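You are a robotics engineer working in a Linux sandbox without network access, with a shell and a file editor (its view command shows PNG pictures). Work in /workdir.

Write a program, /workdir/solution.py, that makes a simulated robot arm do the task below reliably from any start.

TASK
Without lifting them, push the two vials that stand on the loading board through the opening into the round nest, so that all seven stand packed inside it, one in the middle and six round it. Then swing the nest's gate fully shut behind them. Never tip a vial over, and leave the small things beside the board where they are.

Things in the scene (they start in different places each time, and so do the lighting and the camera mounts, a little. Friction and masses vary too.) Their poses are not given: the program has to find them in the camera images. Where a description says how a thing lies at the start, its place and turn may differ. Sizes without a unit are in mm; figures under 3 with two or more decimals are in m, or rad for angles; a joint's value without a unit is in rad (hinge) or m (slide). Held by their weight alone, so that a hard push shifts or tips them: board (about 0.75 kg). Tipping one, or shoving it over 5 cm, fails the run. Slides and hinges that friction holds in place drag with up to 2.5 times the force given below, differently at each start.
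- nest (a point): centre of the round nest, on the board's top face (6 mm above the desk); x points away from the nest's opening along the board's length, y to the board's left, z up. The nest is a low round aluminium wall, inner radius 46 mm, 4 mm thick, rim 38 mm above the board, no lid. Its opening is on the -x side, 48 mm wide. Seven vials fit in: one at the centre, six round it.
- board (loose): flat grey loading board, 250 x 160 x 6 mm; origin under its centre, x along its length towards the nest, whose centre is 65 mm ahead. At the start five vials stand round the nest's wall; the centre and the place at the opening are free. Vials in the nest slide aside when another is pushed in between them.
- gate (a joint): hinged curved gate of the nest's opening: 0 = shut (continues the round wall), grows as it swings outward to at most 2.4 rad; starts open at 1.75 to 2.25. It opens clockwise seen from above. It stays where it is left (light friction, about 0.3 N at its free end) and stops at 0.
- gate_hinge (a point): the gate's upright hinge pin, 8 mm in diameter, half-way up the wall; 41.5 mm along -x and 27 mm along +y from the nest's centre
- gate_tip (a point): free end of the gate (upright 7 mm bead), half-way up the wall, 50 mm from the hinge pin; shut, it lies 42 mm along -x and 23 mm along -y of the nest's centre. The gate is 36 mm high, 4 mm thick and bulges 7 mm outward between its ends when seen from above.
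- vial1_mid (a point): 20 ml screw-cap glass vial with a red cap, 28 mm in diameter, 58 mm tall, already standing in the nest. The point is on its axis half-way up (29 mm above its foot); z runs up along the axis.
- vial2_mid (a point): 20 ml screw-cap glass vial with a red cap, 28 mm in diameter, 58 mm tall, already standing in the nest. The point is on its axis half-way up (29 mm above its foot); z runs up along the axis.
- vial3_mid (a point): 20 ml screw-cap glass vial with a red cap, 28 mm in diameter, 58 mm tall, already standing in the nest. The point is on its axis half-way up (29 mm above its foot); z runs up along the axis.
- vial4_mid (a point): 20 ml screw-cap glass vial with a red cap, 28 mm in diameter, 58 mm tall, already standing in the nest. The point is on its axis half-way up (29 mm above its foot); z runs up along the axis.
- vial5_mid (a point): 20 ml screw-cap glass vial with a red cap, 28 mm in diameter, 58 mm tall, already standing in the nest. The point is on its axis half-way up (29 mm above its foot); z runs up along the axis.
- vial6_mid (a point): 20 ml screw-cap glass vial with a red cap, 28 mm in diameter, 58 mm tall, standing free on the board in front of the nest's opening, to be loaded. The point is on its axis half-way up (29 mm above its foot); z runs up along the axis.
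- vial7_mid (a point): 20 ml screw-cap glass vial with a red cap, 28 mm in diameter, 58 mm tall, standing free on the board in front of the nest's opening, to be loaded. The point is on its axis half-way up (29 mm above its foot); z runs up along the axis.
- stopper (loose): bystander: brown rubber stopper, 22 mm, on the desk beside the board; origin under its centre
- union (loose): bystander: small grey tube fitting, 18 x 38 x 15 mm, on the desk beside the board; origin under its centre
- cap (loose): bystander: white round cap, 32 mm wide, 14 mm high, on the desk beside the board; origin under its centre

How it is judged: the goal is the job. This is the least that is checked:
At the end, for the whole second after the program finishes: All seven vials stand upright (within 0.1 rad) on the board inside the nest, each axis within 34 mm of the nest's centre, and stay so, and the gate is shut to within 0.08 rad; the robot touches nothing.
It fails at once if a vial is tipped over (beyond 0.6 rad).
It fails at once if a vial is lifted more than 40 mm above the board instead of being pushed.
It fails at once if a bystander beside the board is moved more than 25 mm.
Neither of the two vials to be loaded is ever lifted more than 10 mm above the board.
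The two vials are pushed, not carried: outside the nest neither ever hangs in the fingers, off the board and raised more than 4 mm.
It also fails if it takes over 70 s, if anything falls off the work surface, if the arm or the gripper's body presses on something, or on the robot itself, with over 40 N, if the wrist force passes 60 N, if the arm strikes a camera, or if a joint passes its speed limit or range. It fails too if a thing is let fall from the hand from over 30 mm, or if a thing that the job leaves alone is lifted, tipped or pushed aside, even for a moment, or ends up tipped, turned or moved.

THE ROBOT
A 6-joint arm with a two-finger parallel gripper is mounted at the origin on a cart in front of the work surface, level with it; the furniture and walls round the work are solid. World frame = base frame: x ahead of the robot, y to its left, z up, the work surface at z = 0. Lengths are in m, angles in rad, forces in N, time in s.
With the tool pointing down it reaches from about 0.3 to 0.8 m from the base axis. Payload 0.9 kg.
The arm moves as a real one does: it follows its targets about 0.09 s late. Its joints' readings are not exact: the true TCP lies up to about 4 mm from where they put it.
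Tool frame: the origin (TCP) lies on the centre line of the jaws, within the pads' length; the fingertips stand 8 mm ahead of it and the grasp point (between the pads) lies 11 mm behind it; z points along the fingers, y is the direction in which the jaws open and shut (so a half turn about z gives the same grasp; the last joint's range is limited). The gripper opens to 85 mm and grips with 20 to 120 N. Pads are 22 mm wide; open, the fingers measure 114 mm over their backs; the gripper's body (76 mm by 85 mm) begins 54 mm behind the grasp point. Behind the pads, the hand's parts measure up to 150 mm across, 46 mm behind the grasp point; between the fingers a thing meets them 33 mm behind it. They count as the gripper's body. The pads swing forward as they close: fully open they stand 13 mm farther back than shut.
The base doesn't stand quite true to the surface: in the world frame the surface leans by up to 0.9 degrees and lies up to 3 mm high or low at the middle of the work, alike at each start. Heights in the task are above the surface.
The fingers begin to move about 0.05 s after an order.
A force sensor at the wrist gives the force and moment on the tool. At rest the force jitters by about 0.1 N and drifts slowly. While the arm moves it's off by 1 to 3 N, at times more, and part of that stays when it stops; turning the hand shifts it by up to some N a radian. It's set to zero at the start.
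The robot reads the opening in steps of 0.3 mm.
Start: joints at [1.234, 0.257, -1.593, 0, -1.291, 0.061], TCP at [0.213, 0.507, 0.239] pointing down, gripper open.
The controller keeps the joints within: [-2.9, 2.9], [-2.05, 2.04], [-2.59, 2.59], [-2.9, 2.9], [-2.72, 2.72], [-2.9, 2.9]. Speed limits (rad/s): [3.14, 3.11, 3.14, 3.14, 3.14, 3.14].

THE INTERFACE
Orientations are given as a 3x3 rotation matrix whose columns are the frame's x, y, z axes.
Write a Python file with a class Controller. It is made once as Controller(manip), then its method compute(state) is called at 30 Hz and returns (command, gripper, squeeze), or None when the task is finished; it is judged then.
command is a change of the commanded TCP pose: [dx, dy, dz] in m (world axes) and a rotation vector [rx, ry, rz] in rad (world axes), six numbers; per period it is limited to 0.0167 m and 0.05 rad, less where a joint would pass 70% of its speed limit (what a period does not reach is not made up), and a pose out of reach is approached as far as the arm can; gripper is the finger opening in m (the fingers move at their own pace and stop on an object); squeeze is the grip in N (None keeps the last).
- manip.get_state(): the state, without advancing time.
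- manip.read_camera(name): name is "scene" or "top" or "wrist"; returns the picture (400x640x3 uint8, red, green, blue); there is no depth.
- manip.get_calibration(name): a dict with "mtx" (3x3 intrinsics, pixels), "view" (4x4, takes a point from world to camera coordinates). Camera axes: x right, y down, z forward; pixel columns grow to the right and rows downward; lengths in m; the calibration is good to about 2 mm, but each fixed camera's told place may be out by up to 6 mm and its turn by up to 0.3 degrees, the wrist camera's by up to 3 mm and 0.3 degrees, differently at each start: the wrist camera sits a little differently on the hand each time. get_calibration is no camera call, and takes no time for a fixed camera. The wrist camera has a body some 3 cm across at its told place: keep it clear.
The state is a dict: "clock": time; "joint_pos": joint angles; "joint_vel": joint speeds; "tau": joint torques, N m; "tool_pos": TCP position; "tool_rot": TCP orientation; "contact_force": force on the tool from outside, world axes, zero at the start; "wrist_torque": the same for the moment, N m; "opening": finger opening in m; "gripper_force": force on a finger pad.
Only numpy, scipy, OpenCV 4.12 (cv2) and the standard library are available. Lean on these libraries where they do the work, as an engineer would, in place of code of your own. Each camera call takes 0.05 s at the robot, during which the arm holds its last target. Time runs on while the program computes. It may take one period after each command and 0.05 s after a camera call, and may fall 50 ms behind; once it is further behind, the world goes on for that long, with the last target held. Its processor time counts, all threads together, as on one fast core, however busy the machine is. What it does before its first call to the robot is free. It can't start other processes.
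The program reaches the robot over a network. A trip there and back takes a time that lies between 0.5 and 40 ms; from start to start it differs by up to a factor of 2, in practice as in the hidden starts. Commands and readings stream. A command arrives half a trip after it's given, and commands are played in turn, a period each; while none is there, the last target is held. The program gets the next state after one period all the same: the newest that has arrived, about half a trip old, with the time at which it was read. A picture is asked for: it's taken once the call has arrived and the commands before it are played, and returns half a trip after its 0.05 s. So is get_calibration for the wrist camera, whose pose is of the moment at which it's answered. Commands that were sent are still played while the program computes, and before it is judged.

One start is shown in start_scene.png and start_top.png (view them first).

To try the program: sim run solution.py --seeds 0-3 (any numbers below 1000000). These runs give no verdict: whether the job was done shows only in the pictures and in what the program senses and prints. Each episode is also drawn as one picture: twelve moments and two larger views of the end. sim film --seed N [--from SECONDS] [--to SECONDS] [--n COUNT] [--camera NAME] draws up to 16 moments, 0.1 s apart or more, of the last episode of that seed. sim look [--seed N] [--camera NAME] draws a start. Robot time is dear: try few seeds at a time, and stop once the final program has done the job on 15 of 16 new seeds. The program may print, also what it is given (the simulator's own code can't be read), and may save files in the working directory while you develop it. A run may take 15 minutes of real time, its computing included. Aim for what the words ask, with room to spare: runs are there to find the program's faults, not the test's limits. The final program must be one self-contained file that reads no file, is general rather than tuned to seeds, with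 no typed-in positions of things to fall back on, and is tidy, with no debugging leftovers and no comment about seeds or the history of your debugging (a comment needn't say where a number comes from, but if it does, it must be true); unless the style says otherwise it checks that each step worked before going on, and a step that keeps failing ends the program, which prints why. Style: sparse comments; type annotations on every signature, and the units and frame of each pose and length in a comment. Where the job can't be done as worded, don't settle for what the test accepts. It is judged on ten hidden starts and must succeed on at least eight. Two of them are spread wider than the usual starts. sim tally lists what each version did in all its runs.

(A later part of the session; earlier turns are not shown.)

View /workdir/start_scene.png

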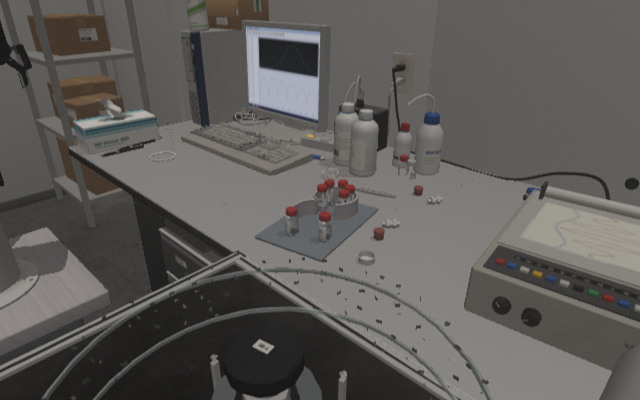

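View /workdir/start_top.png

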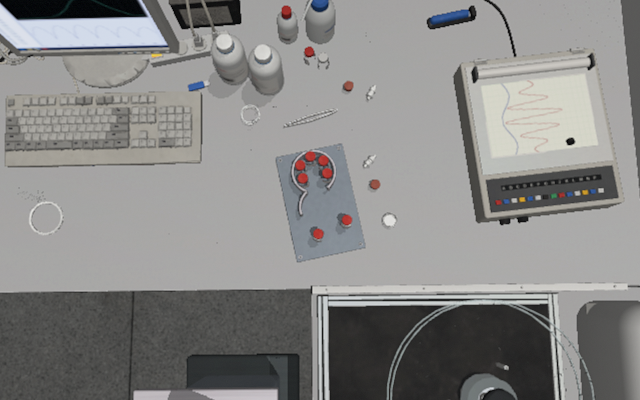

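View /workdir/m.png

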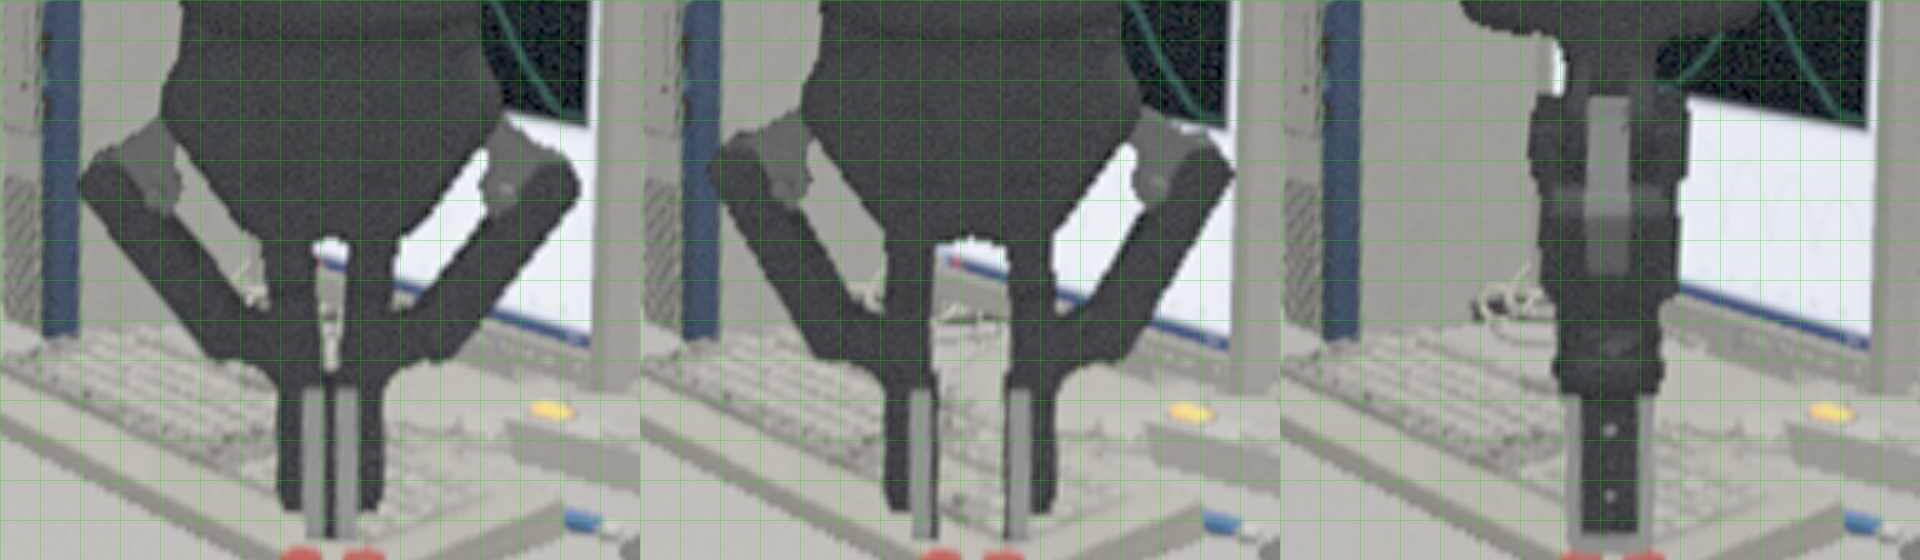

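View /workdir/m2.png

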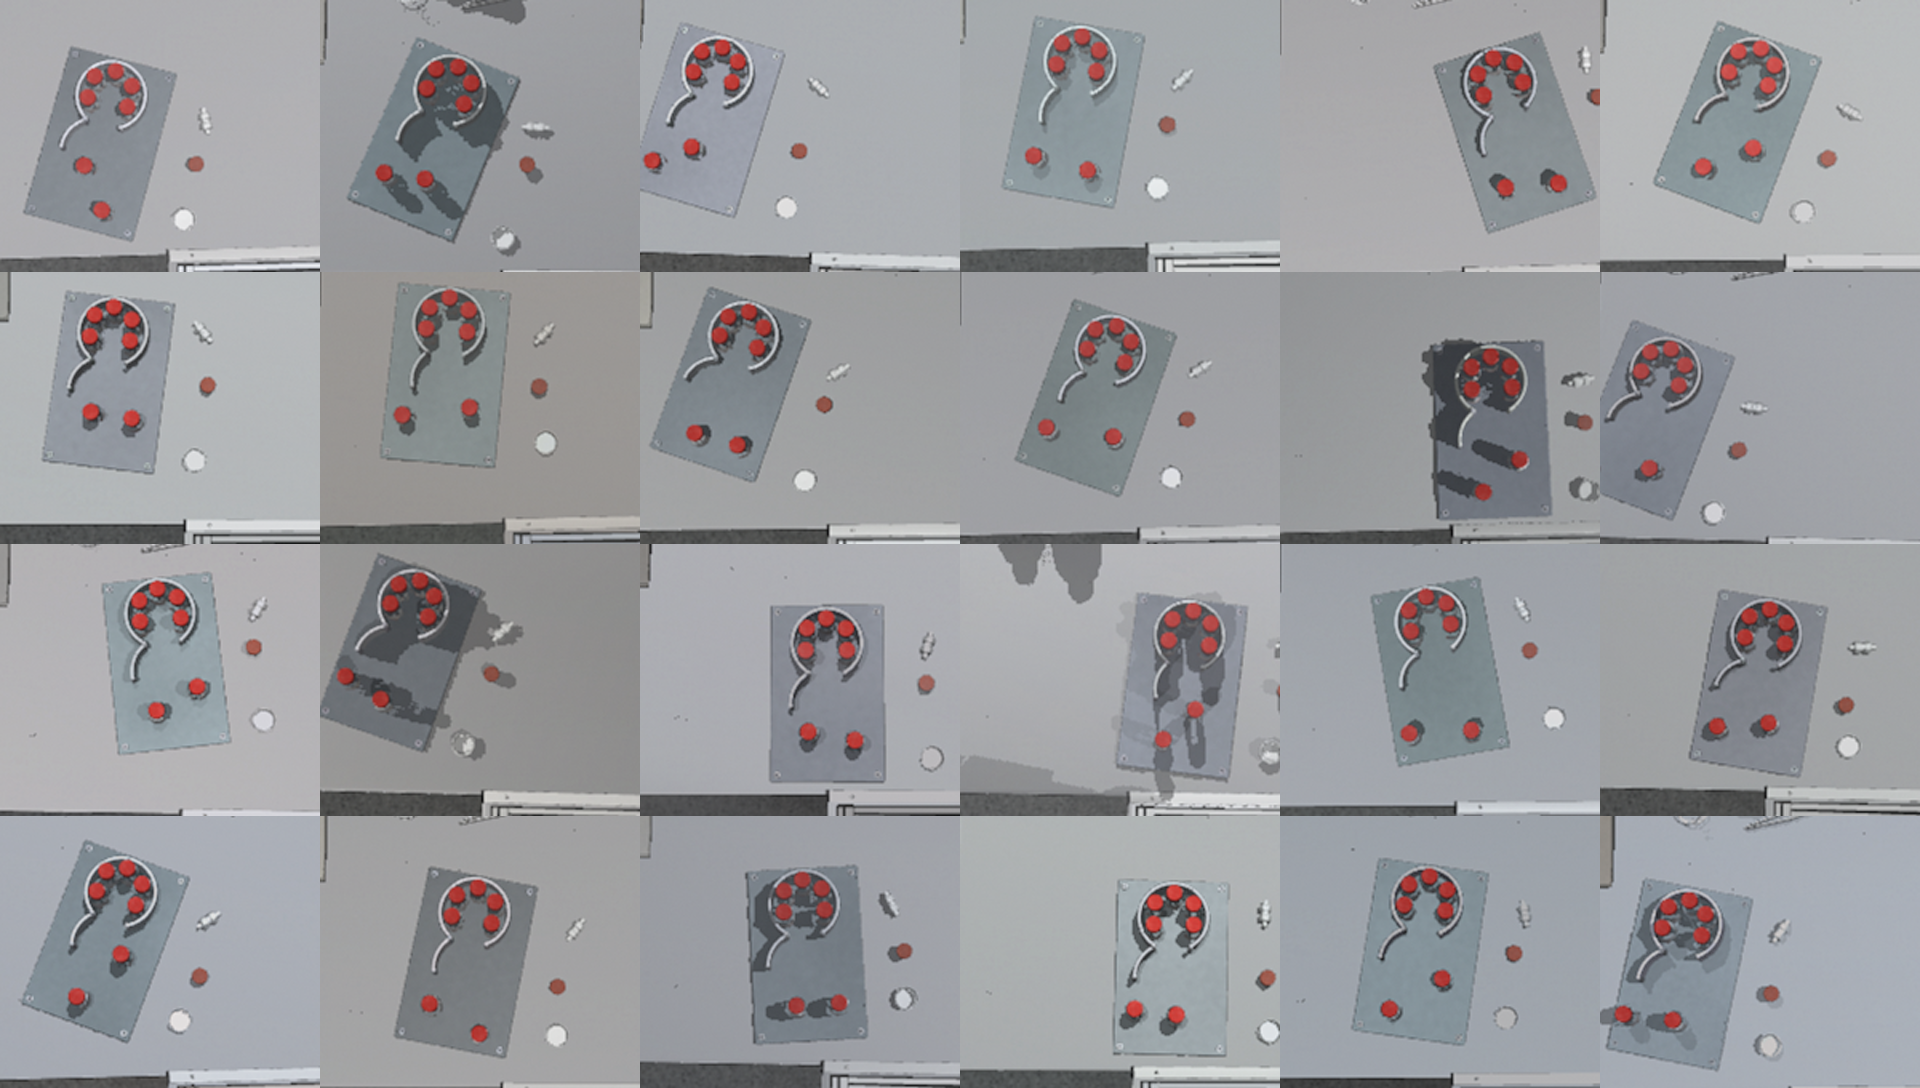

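```bash
cd /workdir; cat > an1.py <<'E'
import pickle,cv2,numpy as np
from scipy.optimize import least_squares
from scipy.spatial.transform import Rotation as Ro
np.set_printoptions(precision=2,suppress=True,linewidth=150)
L=[l for l in pickle.load(open('d/p1.pkl','rb')) if l['n']=='wrist'][:7]
def bp(l,P,uv,z):
    d=np.c_[uv,np.ones(len(uv))]@np.linalg.inv(l['K']).T@P[:3,:3].T
    return P[:2,3]+d[:,:2]*((z-P[2,3])/d[:,2:])
C=np.array([[0.6108,-0.0443],[0.6063,-0.0742],[0.5866,-0.0247],[0.5783,-0.0855],[0.5589,-0.0328],[0.4486,-0.1449],[0.426,-0.0588]])
pts=[]
for l in L:
    im=l['im'].astype('f4');red=im[...,0]-1.9*np.maximum(im[...,1],im[...,2])
    m=(cv2.resize(red,None,fx=3,fy=3)>4).astype('u1')
    cs=[c[:,0] for c in cv2.findContours(m,cv2.RETR_LIST,cv2.CHAIN_APPROX_NONE)[0] if len(c)>150]
    uv=(np.vstack(cs)[::4]+.5)/3-.5
    uv=uv[(uv[:,1]<228)&(uv[:,1]>2)]
    pts.append(uv)
def res(x,sel,split=False):
    c=x[:14].reshape(7,2)/1e3;z,r,h=x[14:17]/1e3;o=[]
    for i in sel:
        l=L[i];P=np.linalg.inv(l['V']);P[:3,3]+=l['T'][:3,:3]@x[17:20]/1e3;P[:3,:3]=P[:3,:3]@Ro.from_rotvec(x[20:23]/1e3).as_matrix()
        ds=[np.linalg.norm(bp(l,P,pts[i],z-t*h)[:,None]-c,axis=2) for t in np.linspace(0,1,7)]
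        o.append((np.min(ds,axis=(0,2))-r)*1e3)
    if split:return o
    return np.r_[np.concatenate(o),x[17:20]/2,x[20:23]/3]
for sel in ([0,1,2,3,4,5,6],[0,4,6],[1,5],[1,2,3],[1,2,3,5]):
    x=np.r_[C.ravel()*1e3,64,12,12,np.zeros(6)]
    x=least_squares(res,x,args=(sel,),loss='soft_l1',f_scale=1).x
    x=least_squares(res,x,args=(sel,),loss='cauchy',f_scale=.5).x
    print(sel,x[14:],x[:14],[round(np.median(abs(o)),2) for o in res(x,sel,True)],sep='\n  ')
    if len(sel)==7:x0=x
out=[]
for l in L[:6]:
    P=np.linalg.inv(l['V']);P[:3,3]+=l['T'][:3,:3]@x0[17:20]/1e3;P[:3,:3]=P[:3,:3]@Ro.from_rotvec(x0[20:23]/1e3).as_matrix()
    a,b=np.meshgrid(np.arange(.47,.65,.0003),np.arange(.02,-.13,-.0003))
    q=(np.dstack([a,b,a*0+x0[14]/1e3-.02,a*0+1])@np.linalg.inv(P).T)[...,:3]@l['K'].T
    out.append(cv2.remap(l['im'][...,::-1].copy(),(q[...,0]/q[...,2]).astype('f4'),(q[...,1]/q[...,2]).astype('f4'),cv2.INTER_CUBIC))
cv2.imwrite('m.png',np.vstack([np.hstack(out[:3]),np.hstack(out[3:])]))
E
python3 an1.py
```

View /workdir/m.png

```text
[0, 1, 2, 3, 4, 5, 6]
  [66.04 10.77  8.7  -0.57  1.43  0.37  7.95 -0.84 13.73]
  [ 616.23  -47.97  611.47  -78.03  592.05  -28.39  583.73  -89.83  564.    -36.94  453.72 -149.94  431.05  -63.14]
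  [np.float64(0.19), np.float64(0.16), np.float64(0.19), np.float64(0.56), np.float64(0.13), np.float64(0.15), np.float64(0.21)]
[0, 4, 6]
  [67.15 10.77  8.35  0.   -0.01  0.02  8.95  0.13 16.5 ]
  [ 617.15  -46.9   612.3   -76.89  593.08  -27.42  584.47  -88.54  565.24  -36.07  454.18 -148.08  431.87  -61.75]
  [np.float64(0.17), np.float64(0.12), np.float64(0.16)]
[1, 5]
  [67.09 10.76  9.31  0.   -0.    0.   24.43 -0.29 12.53]
  [  619.88   -46.46   615.08   -76.41   595.77   -26.78   587.54   -88.38   567.47   -35.51  7938.53 -5555.36 -8490.04   921.43]
  [np.float64(0.13), np.float64(0.12)]
[1, 2, 3]
  [152.79   5.69   3.87 -13.97   2.45   0.25  -0.76  -0.36  -0.15]
  [  569.64   -65.01   567.24   -80.82   556.81   -54.82   552.77   -87.26   542.     -59.52   483.95  -119.6  20851.17  2396.45]
  [np.float64(0.09), np.float64(0.08), np.float64(0.17)]
[1, 2, 3, 5]
  [ 65.76  10.76   9.25  -2.4    3.49  -0.32  17.55 -10.06  10.99]
  [  616.56   -47.9    611.79   -78.02   592.52   -28.07   584.1    -90.01   564.18   -36.82   453.52  -149.99 -3083.58 -2866.45]
  [np.float64(0.22), np.float64(0.23), np.float64(0.3), np.float64(0.14)]
```

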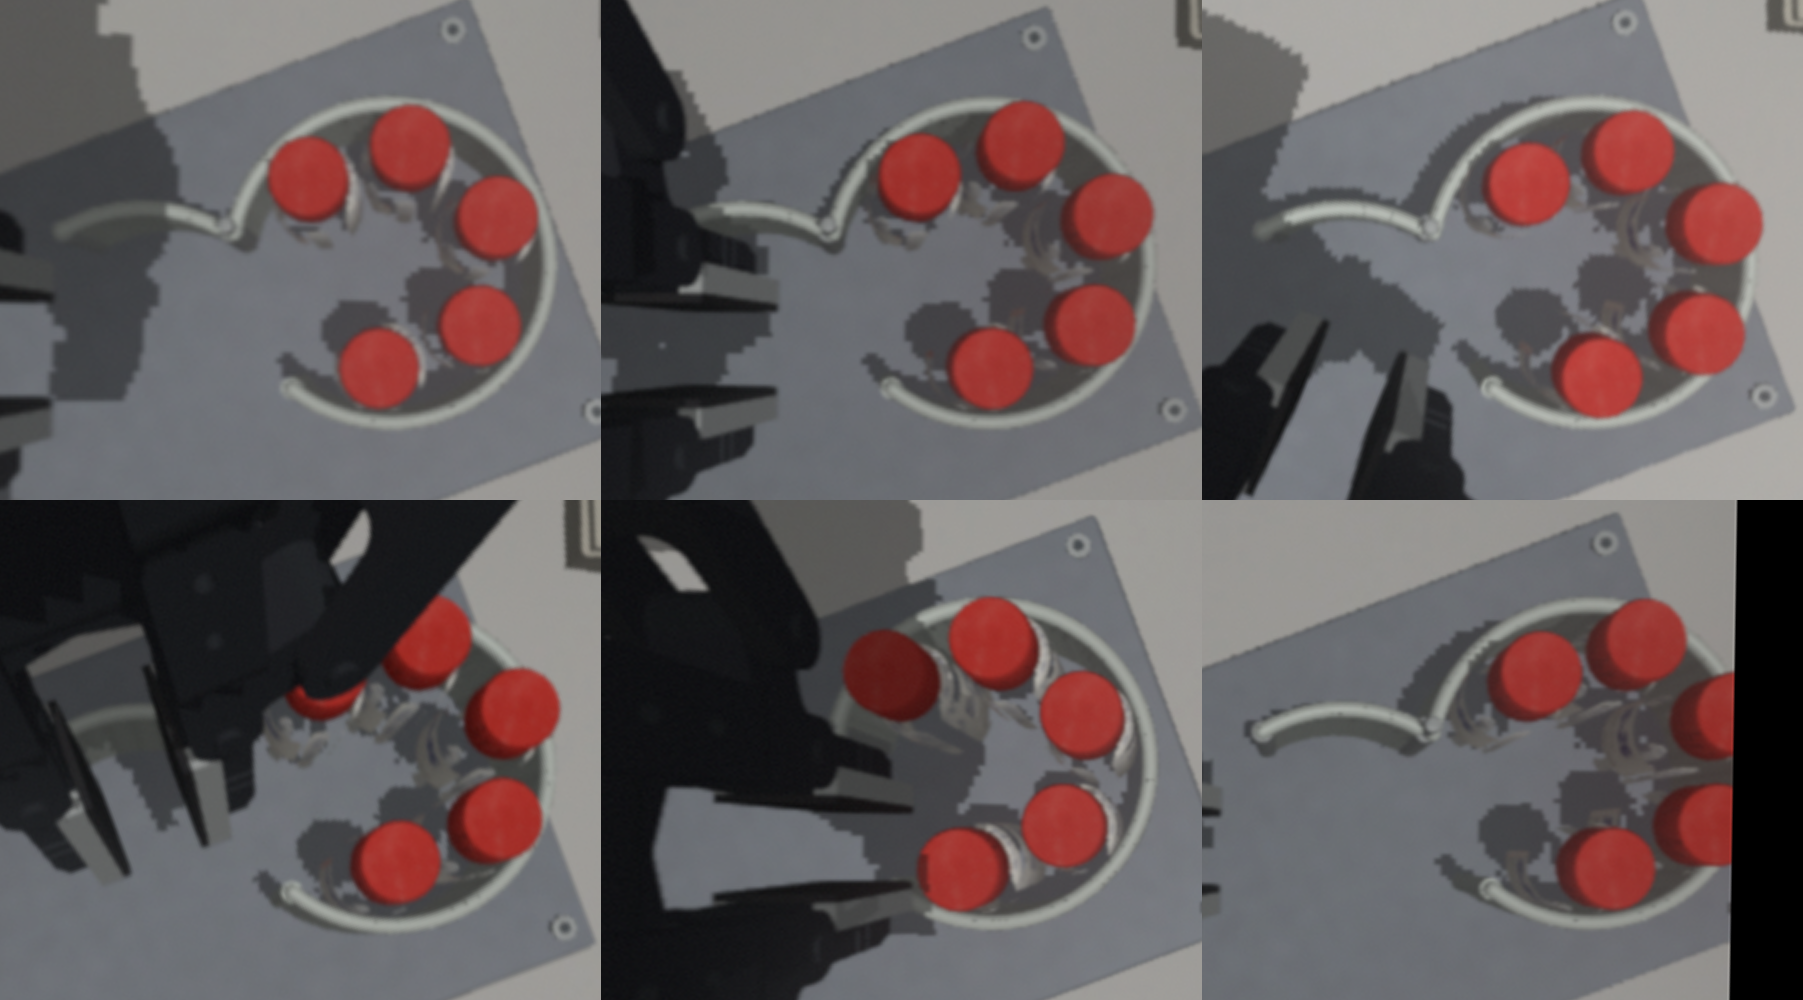

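```bash
cd /workdir; cat > solution.py <<'E'
"""Push two vials into the round nest, then swing its gate shut.

The nearly shut fingers form a notch that steers a vial from behind, near its foot; nothing is
gripped. The first vial is left in the opening and the second one pushes it on to the middle.

Lengths are in m, angles in rad, forces in N, times in s.
Nest frame: origin at the nest's centre on the board's top, x away from the opening, z up.
Hand pose: (x, y, z, heading, lean) of the point between the fingertips, nest frame.
Push path: rows of (x, y, heading), the vial's axis and the hand's heading, nest frame.
"""
import itertools
from dataclasses import dataclass
from typing import Any, Generator, Optional

import cv2
import numpy as np
from scipy import ndimage
from scipy.optimize import least_squares, minimize
from scipy.spatial.distance import cdist
from scipy.spatial.transform import Rotation

Array = np.ndarray
Steps = Generator[Array, None, Any]  # yields one command a period

PERIOD = 1 / 30  # s
LAST_ATTEMPT = 58.0  # s; no attempt is begun later than this

# Things: m, nest frame
BOARD_THICKNESS = 0.006
BOARD_MID = np.array([-0.065, 0.0])
BOARD_HALF = np.array([0.125, 0.080])
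VIAL_RADIUS, VIAL_HEIGHT = 0.014, 0.058
CAP_RADIUS, CAP_HEIGHT = 0.0108, 0.009
RING_RADIUS = 0.031  # axes of the vials that stand round the wall
WALL_RADIUS, WALL_HEIGHT, WALL_HALF = 0.048, 0.038, 0.002  # mid-wall radius, half thickness
HINGE = np.array([-0.0415, 0.027])
GATE_TIP = np.array([-0.042, -0.023])  # when shut
GATE_BULGE = 0.007
GATE_RANGE = 2.4  # rad

# Hand: m, tool frame
TIP_AHEAD = 0.008  # fingertips ahead of the TCP, along z
PAD_HALF = 0.011  # along x
NOTCH = 0.014  # finger opening for pushing, along y
WIDE = 0.085  # finger opening that frees the wrist camera's view
SQUEEZE = 20.0  # N

# Pushing: m, nest frame
LEAN = 0.23  # rad; leaning back, the pads touch a vial only near its foot
SEAT = PAD_HALF * np.cos(LEAN) + np.sqrt(VIAL_RADIUS**2 - (NOTCH / 2) ** 2)  # fingertips to vial axis
STANDOFF = 0.005  # gap left behind a vial when coming down
PUSH_Z, GATE_Z, TRAVEL_Z = 0.010, 0.020, 0.080  # fingertip heights
STAGE = np.array([-0.066, 0.0])  # where a vial is lined up with the opening
SLOT = np.array([-0.028, 0.0])  # where it is left
KEEP_OUT_Y = 0.104  # bystanders may lie beyond this, on either side
GOOD_CLEARANCE, MIN_CLEARANCE = 0.009, 0.003
# Boxes round the leaning hand as (back, front, half width), from the fingertips along the heading
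TIP_BOX = (-0.014, 0.011, NOTCH / 2 + 0.014)  # up to the height of the bystanders
LOW_BOX = (-0.018, 0.011, NOTCH / 2 + 0.017)  # up to the rim
HIGH_BOX = (-0.025, 0.006, NOTCH / 2 + 0.031)  # up to the caps

SHUT = 0.04  # rad; the gate counts as shut below this
BUMP_FORCE, STOP_FORCE = 7.0, 2.0  # N; a collision, and the gate meeting its stop


class Failure(Exception):
    """A step that cannot be done; the message says why."""


def direction(angle: Any) -> Array:
    return np.stack([np.cos(angle), np.sin(angle)], axis=-1)


def turn(points: Array, angle: float) -> Array:
    c, s = np.cos(angle), np.sin(angle)
    return points @ np.array([[c, s], [-s, c]])


def transform(shift: Any, rotvec: Any) -> Array:
    """4x4 pose from a shift (m) and a rotation vector (rad), both in the parent frame."""
    pose = np.eye(4)
    pose[:3, :3] = Rotation.from_rotvec(rotvec).as_matrix()
    pose[:3, 3] = shift
    return pose


def tool_pose(hand: Array) -> Array:
    """4x4 TCP pose (m, nest frame) of a hand pose."""
    pose = np.eye(4)
    pose[:3, :3] = Rotation.from_euler("ZYX", [hand[3], -hand[4], np.pi]).as_matrix()
    pose[:3, 3] = hand[:3] - TIP_AHEAD * pose[:3, 2]
    return pose


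def hand_pose(tool: Array) -> Array:
    """Hand pose of a 4x4 TCP pose (m, nest frame)."""
    heading, pitch, _ = Rotation.from_matrix(tool[:3, :3]).as_euler("ZYX")
    return np.r_[tool[:3, 3] + TIP_AHEAD * tool[:3, 2], heading, -pitch]


def wall_line(count: int) -> Array:
    """Points along the middle of the wall (m, nest frame)."""
    end = np.arctan2(HINGE[1], HINGE[0])
    return WALL_RADIUS * direction(np.linspace(-end, end, count))


def gate_line(angle: float, count: int) -> Array:
    """Points along the middle of the gate (m, nest frame)."""
    t = np.linspace(0, 1, count)[:, None]
    shut = t * (GATE_TIP - HINGE) + 4 * t * (1 - t) * [-GATE_BULGE, 0]
    return HINGE + turn(shut, -angle)


# ---------------------------------------------------------------- seeing


@dataclass
class Shot:
    image: Array
    mtx: Array  # intrinsics, pixels
    pose: Array  # 4x4 camera pose as told, m, world frame


@dataclass
class View:
    image: Array
    mtx: Array  # intrinsics, pixels
    pose: Array  # 4x4 camera pose, m, in the frame in which results are wanted

    def homography(self, z: float) -> Array:
        """From (x, y) in m on the level plane at height z to pixels."""
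        inverse = np.linalg.inv(self.pose)[:3]
        return self.mtx @ np.c_[inverse[:, :2], inverse[:, 2] * z + inverse[:, 3]]

    def to_pixels(self, points: Array, z: float) -> Array:
        return cv2.perspectiveTransform(points[None], self.homography(z))[0]

    def to_plane(self, pixels: Array, z: float) -> Array:
        return cv2.perspectiveTransform(pixels[None], np.linalg.inv(self.homography(z)))[0]

    def rectify(self, picture: Array, z: float, corner: Array, size: Array, cell: float) -> Array:
        """Map of the plane at height z, columns along x and rows along y (m, the view's frame)."""
        grid = np.array([[cell, 0, corner[0]], [0, cell, corner[1]], [0, 0, 1]])
        shape = tuple(int(n) for n in size / cell)
        return cv2.warpPerspective(picture, self.homography(z) @ grid, shape,
                                   flags=cv2.INTER_LINEAR | cv2.WARP_INVERSE_MAP)


def cap_mask(view: View, z: float, corner: Array, size: Array, cell: float) -> Array:
    """Where the map of the plane at height z (m, the view's frame) is cap red."""
    rgb = view.image.astype(np.float32)
    redness = rgb[..., 0] - 1.9 * rgb[..., 1:].max(axis=2)
    return (view.rectify(redness, z, corner, size, cell) > 4).astype(np.uint8)


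def cap_candidates(mask: Array, cell: float) -> Array:
    """Centres (column, row) of the patches that are wide enough for a cap; cell is in m."""
    depth = cv2.distanceTransform(mask, cv2.DIST_L2, 5) * cell
    count, _, _, centres = cv2.connectedComponentsWithStats((depth > 0.6 * CAP_RADIUS).astype(np.uint8))
    return centres[1:count]


def outline_error(cap: Array, outline: Array, nadir: Array, scales: Array) -> Array:
    """Distance (m) of outline points from a cap (x, y, radius) whose side shows towards the nadir."""
    centres = nadir + scales[:, None] * (cap[:2] - nadir)
    return (cdist(outline, centres) - scales * cap[2]).min(axis=1)


def find_caps(view: View) -> Array:
    """Axes (m, nest frame) of the vials on the board whose caps show well."""
    cell, margin = 0.0005, 0.03
    corner, size = BOARD_MID - BOARD_HALF - margin, 2 * (BOARD_HALF + margin)
    mask = cap_mask(view, VIAL_HEIGHT, corner, size, cell)
    edge = corner + cell * np.argwhere(mask > cv2.erode(mask, None))[:, ::-1]
    above = view.pose[2, 3] - VIAL_HEIGHT
    scales = above / (above + np.linspace(0, CAP_HEIGHT, 5))
    caps = []
    for guess in corner + cell * cap_candidates(mask, cell):
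        outline = edge[np.linalg.norm(edge - guess, axis=1) < 1.6 * CAP_RADIUS]
        if len(outline) < 30:
            continue
        fit = least_squares(outline_error, np.r_[guess, CAP_RADIUS], loss="cauchy", f_scale=0.0005,
                            x_scale=0.001, gtol=None, max_nfev=25, args=(outline, view.pose[:2, 3], scales))
        axis, radius = fit.x[:2], fit.x[2]
        spokes = outline[np.abs(fit.fun) < 0.0008] - axis
        sectors = np.unique(np.floor(np.arctan2(spokes[:, 1], spokes[:, 0]) * 12 / np.pi))
        on_board = np.all(np.abs(axis - BOARD_MID) < BOARD_HALF + 0.005)
        if on_board and len(sectors) >= 16 and abs(radius / CAP_RADIUS - 1) < 0.15:
            caps.append(axis)
    return np.reshape(caps, (-1, 2))


def ring_error(centre: Array, points: Array) -> Array:
    return np.linalg.norm(points - centre, axis=1) - RING_RADIUS


def rough_nest(view: View) -> Array:
    """4x4 nest pose (m, world frame) from the horseshoe of five caps in a view from above."""
    cell, z = 0.001, BOARD_THICKNESS + VIAL_HEIGHT
    corner, size = np.array([0.25, -0.6]), np.array([0.6, 1.2])  # the arm's reach, m, world frame
    caps = corner + cell * cap_candidates(cap_mask(view, z, corner, size, cell), cell)
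    rings = []
    if len(caps) >= 5:
        for neighbours in np.argsort(cdist(caps, caps), axis=1)[:, :5]:
            five = caps[neighbours]
            fit = least_squares(ring_error, five.mean(axis=0), gtol=None, args=(five,))
            if np.abs(fit.fun).max() < 0.005:
                rings.append((fit.cost, *fit.x, *(five.mean(axis=0) - fit.x)))
    if not rings:
        raise Failure("the top camera shows no nest with five vials")
    _, x, y, ahead_x, ahead_y = min(rings)
    return transform([x, y, BOARD_THICKNESS], [0, 0, np.arctan2(ahead_y, ahead_x)])


def adjust(views: list[View]) -> tuple[Array, Array]:
    """Bundle adjustment on the caps seen in several wrist views.

    Returns 4x4 corrections (m): of the board's plane, in the nest frame, and of the camera's
    mount, in the camera frame.
    """
    caps: list[Array] = []
    sightings = []
    for view in views:
        seen, indices = find_caps(view), []
        if len(seen) < 4:
            raise Failure("the wrist camera shows too few vials")
        for axis in seen:
            if not caps or cdist([axis], caps).min() > VIAL_RADIUS:
                caps.append(axis)
            indices.append(cdist([axis], caps).argmin())
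        sightings.append((view, indices, view.to_pixels(seen, VIAL_HEIGHT)))
    # Expected spread of the plane's height and tilt and of the mount's shift and turn (m, rad)
    spread = np.array([0.01, 0.008, 0.008, 0.002, 0.002, 0.001, 0.005, 0.005, 0.01])

    def corrections(x: Array) -> tuple[Array, Array]:
        p = x[:9] * spread
        return transform([0, 0, p[0]], [p[1], p[2], 0]), transform(p[3:6], p[6:9])

    def errors(x: Array) -> Array:
        plane, mount = corrections(x)
        axes = caps + 0.001 * x[9:].reshape(-1, 2)
        parts = [x[:9]]
        for view, indices, pixels in sightings:
            moved = View(view.image, view.mtx, np.linalg.inv(plane) @ view.pose @ mount)
            parts.append((moved.to_pixels(axes[indices], VIAL_HEIGHT) - pixels).ravel() / 0.5)
        return np.concatenate(parts)

    return corrections(least_squares(errors, np.zeros(9 + 2 * len(caps)), loss="soft_l1", max_nfev=30).x)


def fit_nest(views: list[View], yaw_span: float) -> tuple[Array, float]:
    """Fit wall and gate to their bright top edges.

    Returns the nest's 4x4 pose (m, in the nest frame assumed so far) and the gate's angle.
    """
    cell, corner, size = 0.0005, np.array([-0.125, -0.09]), np.array([0.21, 0.2])
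    disc = cv2.getStructuringElement(cv2.MORPH_ELLIPSE, (15, 15))
    ridges = []
    for view in views:
        light = view.rectify(np.log(view.image[..., 1].astype(np.float32) + 10), WALL_HEIGHT, corner, size, cell)
        ridges.append(np.minimum(cv2.morphologyEx(light, cv2.MORPH_TOPHAT, disc) / 0.3, 1))
    ridge = cv2.GaussianBlur(np.mean(ridges, axis=0), None, 0.0012 / cell)
    wall = wall_line(80)

    def brightness(points: Array) -> Array:
        cells = np.moveaxis((points - corner) / cell, -1, 0)[::-1]
        return ndimage.map_coordinates(ridge, cells, order=1).mean(axis=-1)

    def cost(x: Array) -> float:
        """x: shift (m, nest frame), yaw and gate angle."""
        scores = [brightness(turn(line, x[2]) + x[:2]) for line in (wall, gate_line(x[3], 25))]
        return 0.02 * (x[2] / yaw_span) ** 2 - scores[0] - 0.5 * scores[1]

    offsets = np.arange(-0.015, 0.0151, 0.001)
    shifts = np.array(list(itertools.product(offsets, offsets)))
    shift = shifts[brightness(wall + shifts[:, None]).argmax()]
    angles = np.arange(0, GATE_RANGE + 0.01, 0.03)
    gates = np.array([gate_line(angle, 25) for angle in angles])
    starts = [np.r_[shift, yaw, angles[brightness(turn(gates, yaw) + shift).argmax()]]
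              for yaw in np.linspace(-yaw_span, yaw_span, 21)]
    start = min(starts, key=cost)
    simplex = start + np.vstack([np.zeros(4), np.diag([0.001, 0.001, 0.02, 0.03])])
    x = minimize(cost, start, method="Nelder-Mead", options={"initial_simplex": simplex, "xatol": 5e-4}).x
    if min(brightness(turn(line, x[2]) + x[:2]) for line in (wall, gate_line(x[3], 25))) < 0.2:
        raise Failure("the nest's wall and gate do not show clearly")
    return transform([x[0], x[1], 0], [0, 0, x[2]]), float(x[3])


# ---------------------------------------------------------------- planning


def is_loaded(vials: Array) -> Array:
    """Which of the vial axes (m, nest frame) stand inside the nest."""
    return (np.linalg.norm(vials, axis=1) < 0.036) & (vials[:, 0] > -0.033)


def behind(path: Array, z: float, gap: float = 0.0) -> Array:
    """Hand poses at height z, a gap (m) short of touching the vial on a push path."""
    path = np.atleast_2d(path)
    tips = path[:, :2] - (SEAT + gap) * direction(path[:, 2])
    return np.c_[tips, np.full(len(path), z), path[:, 2], np.full(len(path), LEAN)]


def box_distance(along: Array, across: Array, box: tuple[float, float, float]) -> Array:
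    """Signed distance (m) from a box round the hand to the nearest point on the last axis."""
    dx, dy = np.maximum(box[0] - along, along - box[1]), np.abs(across) - box[2]
    return np.where((dx > 0) & (dy > 0), np.sqrt(dx * dx + dy * dy), np.maximum(dx, dy)).min(axis=-1)


def clearance(paths: Array, others: Array, gate: float) -> Array:
    """Least room (m) that hand and vial have along each push path; others are vial axes, nest frame."""
    landing = paths[:, :1].copy()
    landing[..., :2] -= STANDOFF * direction(landing[..., 2])
    x, y, heading = np.moveaxis(np.concatenate([landing, paths], axis=1), -1, 0).astype(np.float32)[..., None]
    c, s = np.cos(heading), np.sin(heading)
    fixed = np.vstack([wall_line(31)[[0, 1, 2, 3, 4, 6, -4, -2, -1]], gate_line(gate, 7)])
    rooms = []
    for points, radius, box in ((fixed, 0.0035, LOW_BOX), (others, VIAL_RADIUS, LOW_BOX),
                                (others, VIAL_RADIUS, HIGH_BOX)):
        dx, dy = points[:, 0].astype(np.float32) - x, points[:, 1].astype(np.float32) - y
        rooms.append(box_distance(c * dx + s * dy + np.float32(SEAT), c * dy - s * dx, box) - radius)
        rooms.append(np.sqrt((dx * dx + dy * dy).min(axis=-1)) - radius - VIAL_RADIUS)
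    sideways = np.abs(y + s * (TIP_BOX[0] - SEAT)) + np.abs(c) * TIP_BOX[2]
    rooms.append(KEEP_OUT_Y - sideways[..., 0])
    rooms.append((BOARD_HALF - 0.005 - np.abs(np.concatenate([x, y], axis=-1) - BOARD_MID)).min(axis=-1))
    return np.min(rooms, axis=(0, 2))


def curves_to_stage(vial: Array) -> Array:
    """Candidate push paths (Bezier curves) from a vial's axis (m, nest frame) to the opening."""
    reach = np.linalg.norm(STAGE - vial)
    choices = itertools.product(np.linspace(-2.1, 2.1, 19), (0.2, 0.45, 0.8), (0.2, 0.45, 0.8), (-0.25, 0, 0.25))
    outset, lead, tail, skew = np.array(list(choices)).T[..., None]
    p1 = vial + (lead * reach)[..., None] * direction(outset)
    p2 = STAGE - (tail * reach)[..., None] * [1, 0]
    t = np.linspace(0, 1, 25)[:, None]
    points = (1 - t) ** 3 * vial + 3 * t * (1 - t) ** 2 * p1 + 3 * t**2 * (1 - t) * p2 + t**3 * STAGE
    tangent = (1 - t) ** 2 * (p1 - vial) + 2 * t * (1 - t) * (p2 - p1) + t**2 * (STAGE - p2)
    heading = np.arctan2(tangent[..., 1], tangent[..., 0]) + skew * (1 - t.T**2)
    smooth = (np.abs(np.diff(heading)).max(axis=1) < 0.4) & (np.abs(heading).max(axis=1) < 2.15)
    return np.dstack([points, heading])[smooth]


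def best_path(paths: Array, others: Array, gate: float) -> tuple[Array, float]:
    """The push path that best trades room against length and turning, and its room (m)."""
    room = clearance(paths, others, gate)
    steps = np.diff(paths, axis=1)
    effort = np.linalg.norm(steps[..., :2], axis=2).sum(axis=1) + 0.04 * np.abs(steps[..., 2]).sum(axis=1)
    best = np.argmax(np.minimum(room, GOOD_CLEARANCE) - 0.02 * effort)
    return paths[best], float(room[best])


def plan_load(vials: Array, gate: float) -> tuple[Array, float]:
    """Push path to the opening for the vial that is best loaded next, and its room (m)."""
    plans = []
    for i in np.flatnonzero(~is_loaded(vials)):
        x, y = vials[i]
        if x > STAGE[0] - 0.008 and abs(y) < 0.018:  # already in the opening
            heading = np.clip(np.arctan2(-y, -x), -0.2, 0.2)
            return np.array([[x, y, heading], [x + 0.002, y, heading]]), GOOD_CLEARANCE
        path, room = best_path(curves_to_stage(vials[i]), np.delete(vials, i, axis=0), gate)
        plans.append((min(room, GOOD_CLEARANCE) + 0.002 * x, i, path, room))
    return max(plans)[2:]


def plan_aside(vials: Array, gate: float) -> Array:
    """A straight push path that takes one free vial away from the other vials and the gate."""
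    plans = []
    for i in np.flatnonzero(~is_loaded(vials)):
        others = np.delete(vials, i, axis=0)
        heading, length = np.array(list(itertools.product(np.linspace(-2.1, 2.1, 29), (0.02, 0.035, 0.05)))).T
        points = vials[i] + np.linspace(0, 1, 9)[:, None] * (length[:, None] * direction(heading))[:, None]
        paths = np.dstack([points, np.repeat(heading[:, None], 9, axis=1)])
        room = clearance(paths, others, gate)
        crowd = np.vstack([others, gate_line(gate, 7)])
        gain = cdist(points[:, -1], crowd).min(axis=1) - cdist([vials[i]], crowd).min()
        score = gain + 3 * np.minimum(room, GOOD_CLEARANCE) - 0.3 * np.abs(points[:, -1, 1])
        plans += [(score[k], i, k, paths[k]) for k in np.flatnonzero((room > MIN_CLEARANCE) & (gain > 0))]
    if not plans:
        raise Failure("there is no room to get the fingers behind a vial")
    return max(plans)[3]


# ---------------------------------------------------------------- acting


class Controller:
    def __init__(self, manip: Any) -> None:
        self.manip = manip
        self.state = manip.get_state()
        self.target = self.measured()  # 4x4 commanded TCP pose, m, world frame
        self.opening = WIDE  # m
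        self.nest = np.eye(4)  # 4x4 nest pose, m, world frame
        self.mount = np.eye(4)  # 4x4 correction of the wrist camera's pose, m, camera frame
        self.vials = np.empty((0, 2))  # axes, m, nest frame
        self.gate = 0.0  # rad
        self.steps = self.run()

    def compute(self, state: dict[str, Any]) -> Optional[tuple[Array, float, float]]:
        self.state = state
        try:
            command = next(self.steps, None)
        except Failure as failure:
            print(f"Giving up: {failure}.")
            return None
        return None if command is None else (command, self.opening, SQUEEZE)

    def measured(self) -> Array:
        """4x4 TCP pose as read (m, world frame)."""
        pose = np.eye(4)
        pose[:3, :3], pose[:3, 3] = self.state["tool_rot"], self.state["tool_pos"]
        return pose

    def hand(self) -> Array:
        """The commanded hand pose."""
        return hand_pose(np.linalg.inv(self.nest) @ self.target)

    def follow(self, poses: Any, speed: float, turn_rate: float = 1.0, max_force: float = np.inf) -> Steps:
        """Move through hand poses (m/s, rad/s); stop and return False if the force changes by max_force."""
        poses = np.vstack([self.hand(), poses])
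        legs = np.diff(poses, axis=0)
        times = np.hypot(np.linalg.norm(legs[:, :3], axis=1) / speed, np.linalg.norm(legs[:, 3:], axis=1) / turn_rate)
        times = np.r_[0, np.cumsum(times + 1e-6)]
        ramp = np.hanning(6 + int(40 * speed))
        pace = np.convolve(np.ones(int(times[-1] / PERIOD) + 1), ramp)
        rest_force = self.state["contact_force"].copy()
        for time in np.cumsum(pace) / pace.sum() * times[-1]:
            if np.linalg.norm(self.state["contact_force"] - rest_force) > max_force:
                return False
            goal = self.nest @ tool_pose(np.array([np.interp(time, times, column) for column in poses.T]))
            spin = Rotation.from_matrix(goal[:3, :3] @ self.target[:3, :3].T).as_rotvec()
            command = np.r_[goal[:3, 3] - self.target[:3, 3], spin]
            self.target = goal
            yield command
        return True

    def pause(self, periods: int) -> Steps:
        for _ in range(periods):
            yield np.zeros(6)

    def travel(self, hand: Array) -> Steps:
        """Move above the vials to a hand pose and come to rest, making up what the arm left out."""
        for _ in range(3):
            yield from self.follow(hand, 0.28)
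            yield from self.pause(8)
            miss = np.linalg.inv(self.target) @ self.measured()
            if np.linalg.norm(miss[:3, 3]) < 0.0025 and Rotation.from_matrix(miss[:3, :3]).magnitude() < 0.015:
                return
            self.target = self.measured()
        raise Failure("the arm does not reach its goal")

    def withdraw(self) -> Steps:
        """Back off from whatever the fingers touch, then rise above the vials."""
        hand = self.hand()
        hand[:2] -= STANDOFF * direction(hand[3])
        yield from self.follow(hand, 0.04)
        yield from self.rise()

    def rise(self) -> Steps:
        hand = self.hand()
        hand[2] = TRAVEL_Z
        yield from self.follow(hand, 0.15)

    def shoot(self, camera: str = "wrist") -> Shot:
        image = self.manip.read_camera(camera)
        calibration = self.manip.get_calibration(camera)
        return Shot(image, np.array(calibration["mtx"]), np.linalg.inv(calibration["view"]))

    def view(self, shot: Shot) -> View:
        """A wrist picture with its camera pose in the nest frame."""
        return View(shot.image, shot.mtx, np.linalg.inv(self.nest) @ shot.pose @ self.mount)

    def shoot_beside(self, x: float) -> Steps:
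        """Picture of the whole board, looking across it at x (m, nest frame)."""
        self.opening = WIDE
        yield from self.travel(np.array([x, -0.075, 0.115, np.pi / 2, LEAN]))
        return self.shoot()

    def shoot_nest(self) -> Steps:
        self.opening = WIDE
        yield from self.travel(np.array([-0.085, 0.0, 0.09, 0.0, LEAN]))
        return self.shoot()

    def update(self, shots: list[Shot], yaw_span: float = 0.06) -> None:
        """Take nest, gate and vials from wrist pictures; later pictures override earlier ones."""
        correction, self.gate = fit_nest([self.view(shot) for shot in shots], yaw_span)
        self.nest = self.nest @ correction
        self.vials = np.empty((0, 2))
        for shot in reversed(shots):
            self.complete(find_caps(self.view(shot)))

    def complete(self, vials: Array) -> None:
        """Add those of the vial axes (m, nest frame) that are not known yet."""
        new = cdist(vials, self.vials).min(axis=1, initial=np.inf) > VIAL_RADIUS
        self.vials = np.vstack([self.vials, vials[new]])

    def survey(self) -> Steps:
        """Find the board from above, then measure it, and the camera's mount, from close by."""
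        top = self.shoot("top")
        self.nest = rough_nest(View(top.image, top.mtx, top.pose))
        shots = []
        for x in (-0.015, -0.105):
            shots.append((yield from self.shoot_beside(x)))
        shots.append((yield from self.shoot_nest()))
        plane, self.mount = adjust([self.view(shot) for shot in shots])
        self.nest = self.nest @ plane
        self.update(shots, yaw_span=0.35)
        yield from self.account_for_vials()

    def account_for_vials(self) -> Steps:
        for x in (-0.075, -0.13):
            if len(self.vials) != 7:
                self.update([(yield from self.shoot_beside(x))])
        if len(self.vials) != 7:
            raise Failure(f"{len(self.vials)} upright vials are in sight instead of 7")

    def inspect(self, untouched: Array) -> Steps:
        """Look at the nest; untouched are the axes (m, nest frame) of vials that may be out of view."""
        self.update([(yield from self.shoot_nest())])
        self.complete(untouched)
        yield from self.account_for_vials()

    def sight(self, expected: Array, tolerance: float) -> Optional[Array]:
        """Axis of the vial that now stands within tolerance of the expected one (m, nest frame)."""
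        caps = find_caps(self.view(self.shoot()))
        near = caps[np.linalg.norm(caps - expected, axis=1) < tolerance]
        return near[0] if len(near) else None

    def push(self, path: Array) -> Steps:
        """Push a vial along a path; return its axis (m, nest frame) if it ends up in the notch."""
        self.opening = NOTCH
        yield from self.travel(behind(path[0], TRAVEL_Z, STANDOFF)[0])
        vial = self.sight(path[0, :2], 0.006)
        if vial is None:
            return None
        path = path + np.outer(np.linspace(1, 0, len(path)), np.r_[vial - path[0, :2], 0])
        landing = [behind(path[0], z, STANDOFF)[0] for z in (TRAVEL_Z - 0.01, PUSH_Z)]
        if not (yield from self.follow(landing, 0.09, max_force=BUMP_FORCE)):
            return None
        yield from self.follow(behind(path[0], PUSH_Z), 0.02)
        if not (yield from self.follow(behind(path, PUSH_Z), 0.055, 0.8, BUMP_FORCE)):
            return None
        yield from self.pause(6)
        return self.sight(path[-1, :2], 0.005)

    def load_vials(self) -> Steps:
        for _ in range(6):
            if is_loaded(self.vials).all() or self.state["clock"] > LAST_ATTEMPT:
                break
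            path, room = plan_load(self.vials, self.gate)
            loading = room > MIN_CLEARANCE
            if not loading:
                path = plan_aside(self.vials, self.gate)
            free = self.vials[~is_loaded(self.vials)]
            untouched = free[np.linalg.norm(free - path[0, :2], axis=1) > VIAL_RADIUS]
            vial = yield from self.push(path)
            if vial is None:
                print("The vial did not follow the push; looking again.")
                untouched = untouched[:0]
            elif loading:
                yield from self.follow(self.hand() + np.r_[SLOT - vial, 0, 0, 0], 0.03, max_force=BUMP_FORCE)
            else:
                untouched = np.vstack([untouched, vial])
            yield from self.withdraw()
            yield from self.inspect(untouched)
            print(f"{self.state['clock']:.1f} s: {is_loaded(self.vials).sum()} vials in the nest.")
        if not is_loaded(self.vials).all():
            raise Failure("a vial is still outside the nest")

    def swing_gate(self, overshoot: float) -> Steps:
        """Sweep the shut fingers round the hinge, then press up to overshoot (m) past shut."""
        heading = 0.2  # square to the shut gate, three quarters of the way to its tip
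        inward = direction(heading)
        shut = -(WALL_RADIUS + WALL_HALF + PAD_HALF) * inward  # fingertips, m, nest frame
        run_up = 0.005  # m
        arm = shut - run_up * inward - HINGE
        arc = np.array([[*(HINGE + turn(arm, -angle)), GATE_Z, heading, 0]
                        for angle in np.linspace(self.gate + min(0.4, 0.15 + self.gate), 0, 30)])
        self.opening = 0.0
        yield from self.travel(np.r_[arc[0, :2], TRAVEL_Z, heading, 0])
        if not (yield from self.follow(arc[0], 0.09, max_force=BUMP_FORCE)):
            yield from self.rise()
            return
        if (yield from self.follow(arc, 0.06, max_force=BUMP_FORCE)):
            yield from self.pause(5)
            press = np.r_[shut + overshoot * inward, GATE_Z, heading, 0]
            yield from self.follow(press, 0.006, max_force=STOP_FORCE)
        yield from self.withdraw()

    def shut_gate(self) -> Steps:
        for overshoot in (0.002, 0.004, 0.006):
            if self.state["clock"] > LAST_ATTEMPT + 4:
                break
            yield from self.swing_gate(overshoot)
            yield from self.inspect(np.empty((0, 2)))
            if self.gate < SHUT and is_loaded(self.vials).all():
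                return
        raise Failure(f"the gate stays {self.gate:.2f} rad open, {is_loaded(self.vials).sum()} vials inside")

    def run(self) -> Steps:
        yield from self.survey()
        yield from self.load_vials()
        yield from self.shut_gate()
        outermost = np.linalg.norm(self.vials, axis=1).max()
        print(f"Done: gate at {self.gate:.3f} rad, all seven vials within {1000 * outermost:.1f} mm of the centre.")
E
cat > off1.py <<'E'
import pickle,time,numpy as np,solution as S
np.set_printoptions(precision=2,suppress=True,linewidth=150)
A=pickle.load(open('d/p1.pkl','rb'))
mk=lambda l:S.Shot(l['im'],l['K'],np.linalg.inv(l['V']))
t=mk(A[0]);nest=S.rough_nest(S.View(t.image,t.mtx,t.pose));print(nest)
sh=[mk(A[i]) for i in (1,3,6)]
V=lambda m=np.eye(4):[S.View(s.image,s.mtx,np.linalg.inv(nest)@s.pose@m) for s in sh]
t0=time.time()
for v in V():print(S.find_caps(v).T*1e3)
print(time.time()-t0)
# planner over a wide spread
rng=np.random.default_rng(0);ring=.031*S.direction(np.radians([0,60,-60,120,-120]));R=[]
t0=time.time()
while len(R)<200:
    g=rng.uniform(1.75,2.25);f=np.c_[rng.uniform(-.168,-.088,2),rng.uniform(-.06,.06,2)]
    if np.linalg.norm(f[0]-f[1])<.052 or S.cdist(f,S.gate_line(g,9)).min()<.028:continue
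    v=np.vstack([ring,f]);rooms=[];n=0
    try:
      while not S.is_loaded(v).all() and n<5:
        n+=1
        p,r=S.plan_load(v,g);i=S.cdist([p[0,:2]],v).argmin()
        if r>S.MIN_CLEARANCE: v[i]=S.SLOT;rooms.append(r)
        else:
            p=S.plan_aside(v,g);i=S.cdist([p[0,:2]],v).argmin();v[i]=p[-1,:2]
    except S.Failure: n=9
    R.append((n,min(rooms+[1])))
    if n>2:print(n,f.ravel()*1e3,round(g,2),np.array(rooms)*1e3)
R=np.array(R);print(np.bincount(R[:,0].astype(int)),np.percentile(R[:,1]*1e3,[0,5,10,25,50]),(time.time()-t0)/200)
E
python3 off1.py
```

```text
[[ 0.93 -0.35  0.    0.58]
 [ 0.35  0.93  0.   -0.05]
 [ 0.    0.    1.    0.01]
 [ 0.    0.    0.    1.  ]]
[[-10.62  20.09  35.04  18.74 -11.01]
 [-31.14 -29.59  -2.54  24.52  25.92]]
[[ -10.38   20.16   35.21   19.01  -10.84 -146.82]
 [ -33.74  -32.01   -5.24   21.88   23.59   44.47]]
[[ -9.15  19.59  -9.73]
 [-31.22  24.1   25.74]]
0.07400822639465332
3 [-148.85  -52.97  -97.88  -19.67] 2.14 [ 7.11 10.  ]
9 [-118.38   53.87  -88.39   -4.79] 1.96 []
3 [-133.58    7.47  -90.72  -28.94] 1.92 [ 9.41 10.  ]
3 [-141.96   33.74  -88.48   -1.74] 1.94 [11.89 10.  ]
3 [ -99.85   24.45 -156.89   38.53] 2.12 [8.57 8.84]
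9 [-129.24  -49.68  -96.09   23.54] 2.03 []
9 [-108.14   -8.9  -161.07  -12.39] 1.84 []
9 [-114.25  -46.82 -107.16   14.99] 2.02 []
3 [-152.36   20.54  -90.25    3.75] 2.1 [18.96  7.4 ]
9 [-126.79   18.28 -101.38  -30.17] 2.05 []
9 [-133.42  -36.65 -127.03   33.59] 1.85 []
5 [-125.91  -33.3  -130.85   30.78] 2.12 [11.51 10.  ]
3 [-166.84  -12.18 -110.54   -0.12] 2.17 [10.09  6.8 ]
3 [ -93.64    7.39 -152.03   11.68] 1.85 [ 8.13 10.  ]
3 [ -99.64    2.02 -157.38  -12.6 ] 2.13 [9.41 9.12]
3 [-130.43  -58.1   -88.63  -15.48] 1.84 [3.82 8.8 ]
9 [-124.07   -5.21 -144.53  -54.51] 1.99 []
9 [-117.43   15.44 -143.92  -29.84] 1.75 []
3 [-117.91  -37.53 -128.25   46.34] 1.85 [ 6.31 10.  ]
9 [-123.95  -19.61  -94.27   31.72] 2.22 []
4 [-125.5     7.75 -102.43  -45.27] 2.12 [ 9.67 10.  ]
9 [-147.26  -21.3   -98.39   -1.98] 1.81 []
3 [-136.23   29.28  -98.76  -35.88] 2.17 [14.22  8.9 ]
5 [-154.29  -17.07 -128.43   39.84] 1.79 [9.71]
3 [-143.59  -27.65 -116.58   24.7 ] 1.79 [ 3.88 10.  ]
3 [-157.11  -41.8  -104.45  -19.21] 1.86 [9.12 9.39]
3 [-111.01   51.53 -141.35  -21.08] 2.21 [7.46 9.69]
3 [-105.    -21.68 -162.38  -14.5 ] 2.04 [18.96 10.  ]
3 [ -90.14  -19.68 -122.18   40.84] 1.79 [ 8.95 10.  ]
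9 [-120.01   24.76  -89.21  -36.27] 1.94 []
9 [-117.35   31.54 -167.44   55.32] 1.98 []
3 [-115.94  -15.13 -151.88  -59.15] 1.84 [ 9.67 10.  ]
3 [-164.87   -7.52 -101.3     6.08] 1.8 [10.06  9.53]
9 [-150.59  -46.74 -110.81   59.01] 1.77 [7.01]
3 [ -88.72   -4.7  -144.3     5.46] 1.76 [9.44 9.44]
9 [-112.77   19.05  -91.03  -31.91] 1.78 []
3 [-158.27   20.74 -110.57   -6.38] 2.02 [ 3.18 10.  ]
3 [-111.41  -37.6  -139.19   24.6 ] 2.2 [ 3.43 10.  ]
3 [-163.67  -33.14 -105.41  -19.63] 2.23 [9.83 9.2 ]
9 [-110.85  -30.64 -107.43   29.75] 2.12 []
9 [-116.17   50.5   -99.12   -1.9 ] 1.78 []
5 [-132.09  -32.42 -132.96   25.23] 1.99 [11.83]
4 [-131.69   26.    -93.93  -50.79] 2.18 [16.69  5.63]
9 [-115.62   59.62 -143.53  -46.93] 1.86 [7.69]
9 [-109.71  -50.08 -132.47   -1.85] 1.79 []
3 [ -92.32    9.16 -137.38   52.08] 2.2 [ 5.33 10.  ]
3 [-135.84    6.09  -96.57  -49.31] 2.04 [13.56  8.06]
9 [-120.36   29.2  -100.85  -45.24] 1.86 []
3 [-152.     41.71  -98.59    9.46] 2.12 [11.99  7.76]
9 [-101.15  -51.79 -110.01   48.13] 2.25 []
3 [ -95.53   12.99 -156.51    2.12] 1.83 [ 3.07 10.  ]
9 [-118.5    40.29 -119.47  -34.77] 2.16 []
3 [-153.6    21.42  -99.78    4.47] 1.89 [12.65  6.16]
3 [ -99.38  -16.87 -141.03  -58.84] 2.1 [ 7.12 10.  ]
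4 [-131.38    3.26 -108.44  -49.17] 2.19 [12.28 10.  ]
3 [-157.79    1.4   -92.4    17.44] 2.12 [ 9.04 10.  ]
4 [ -93.15  -49.66 -132.28   -7.68] 1.92 [13.19 10.  ]
[  0   0 143  29   4   3   0   0   0  21] [3.06 3.77 4.32 7.05 9.17] 0.024636639356613158
```

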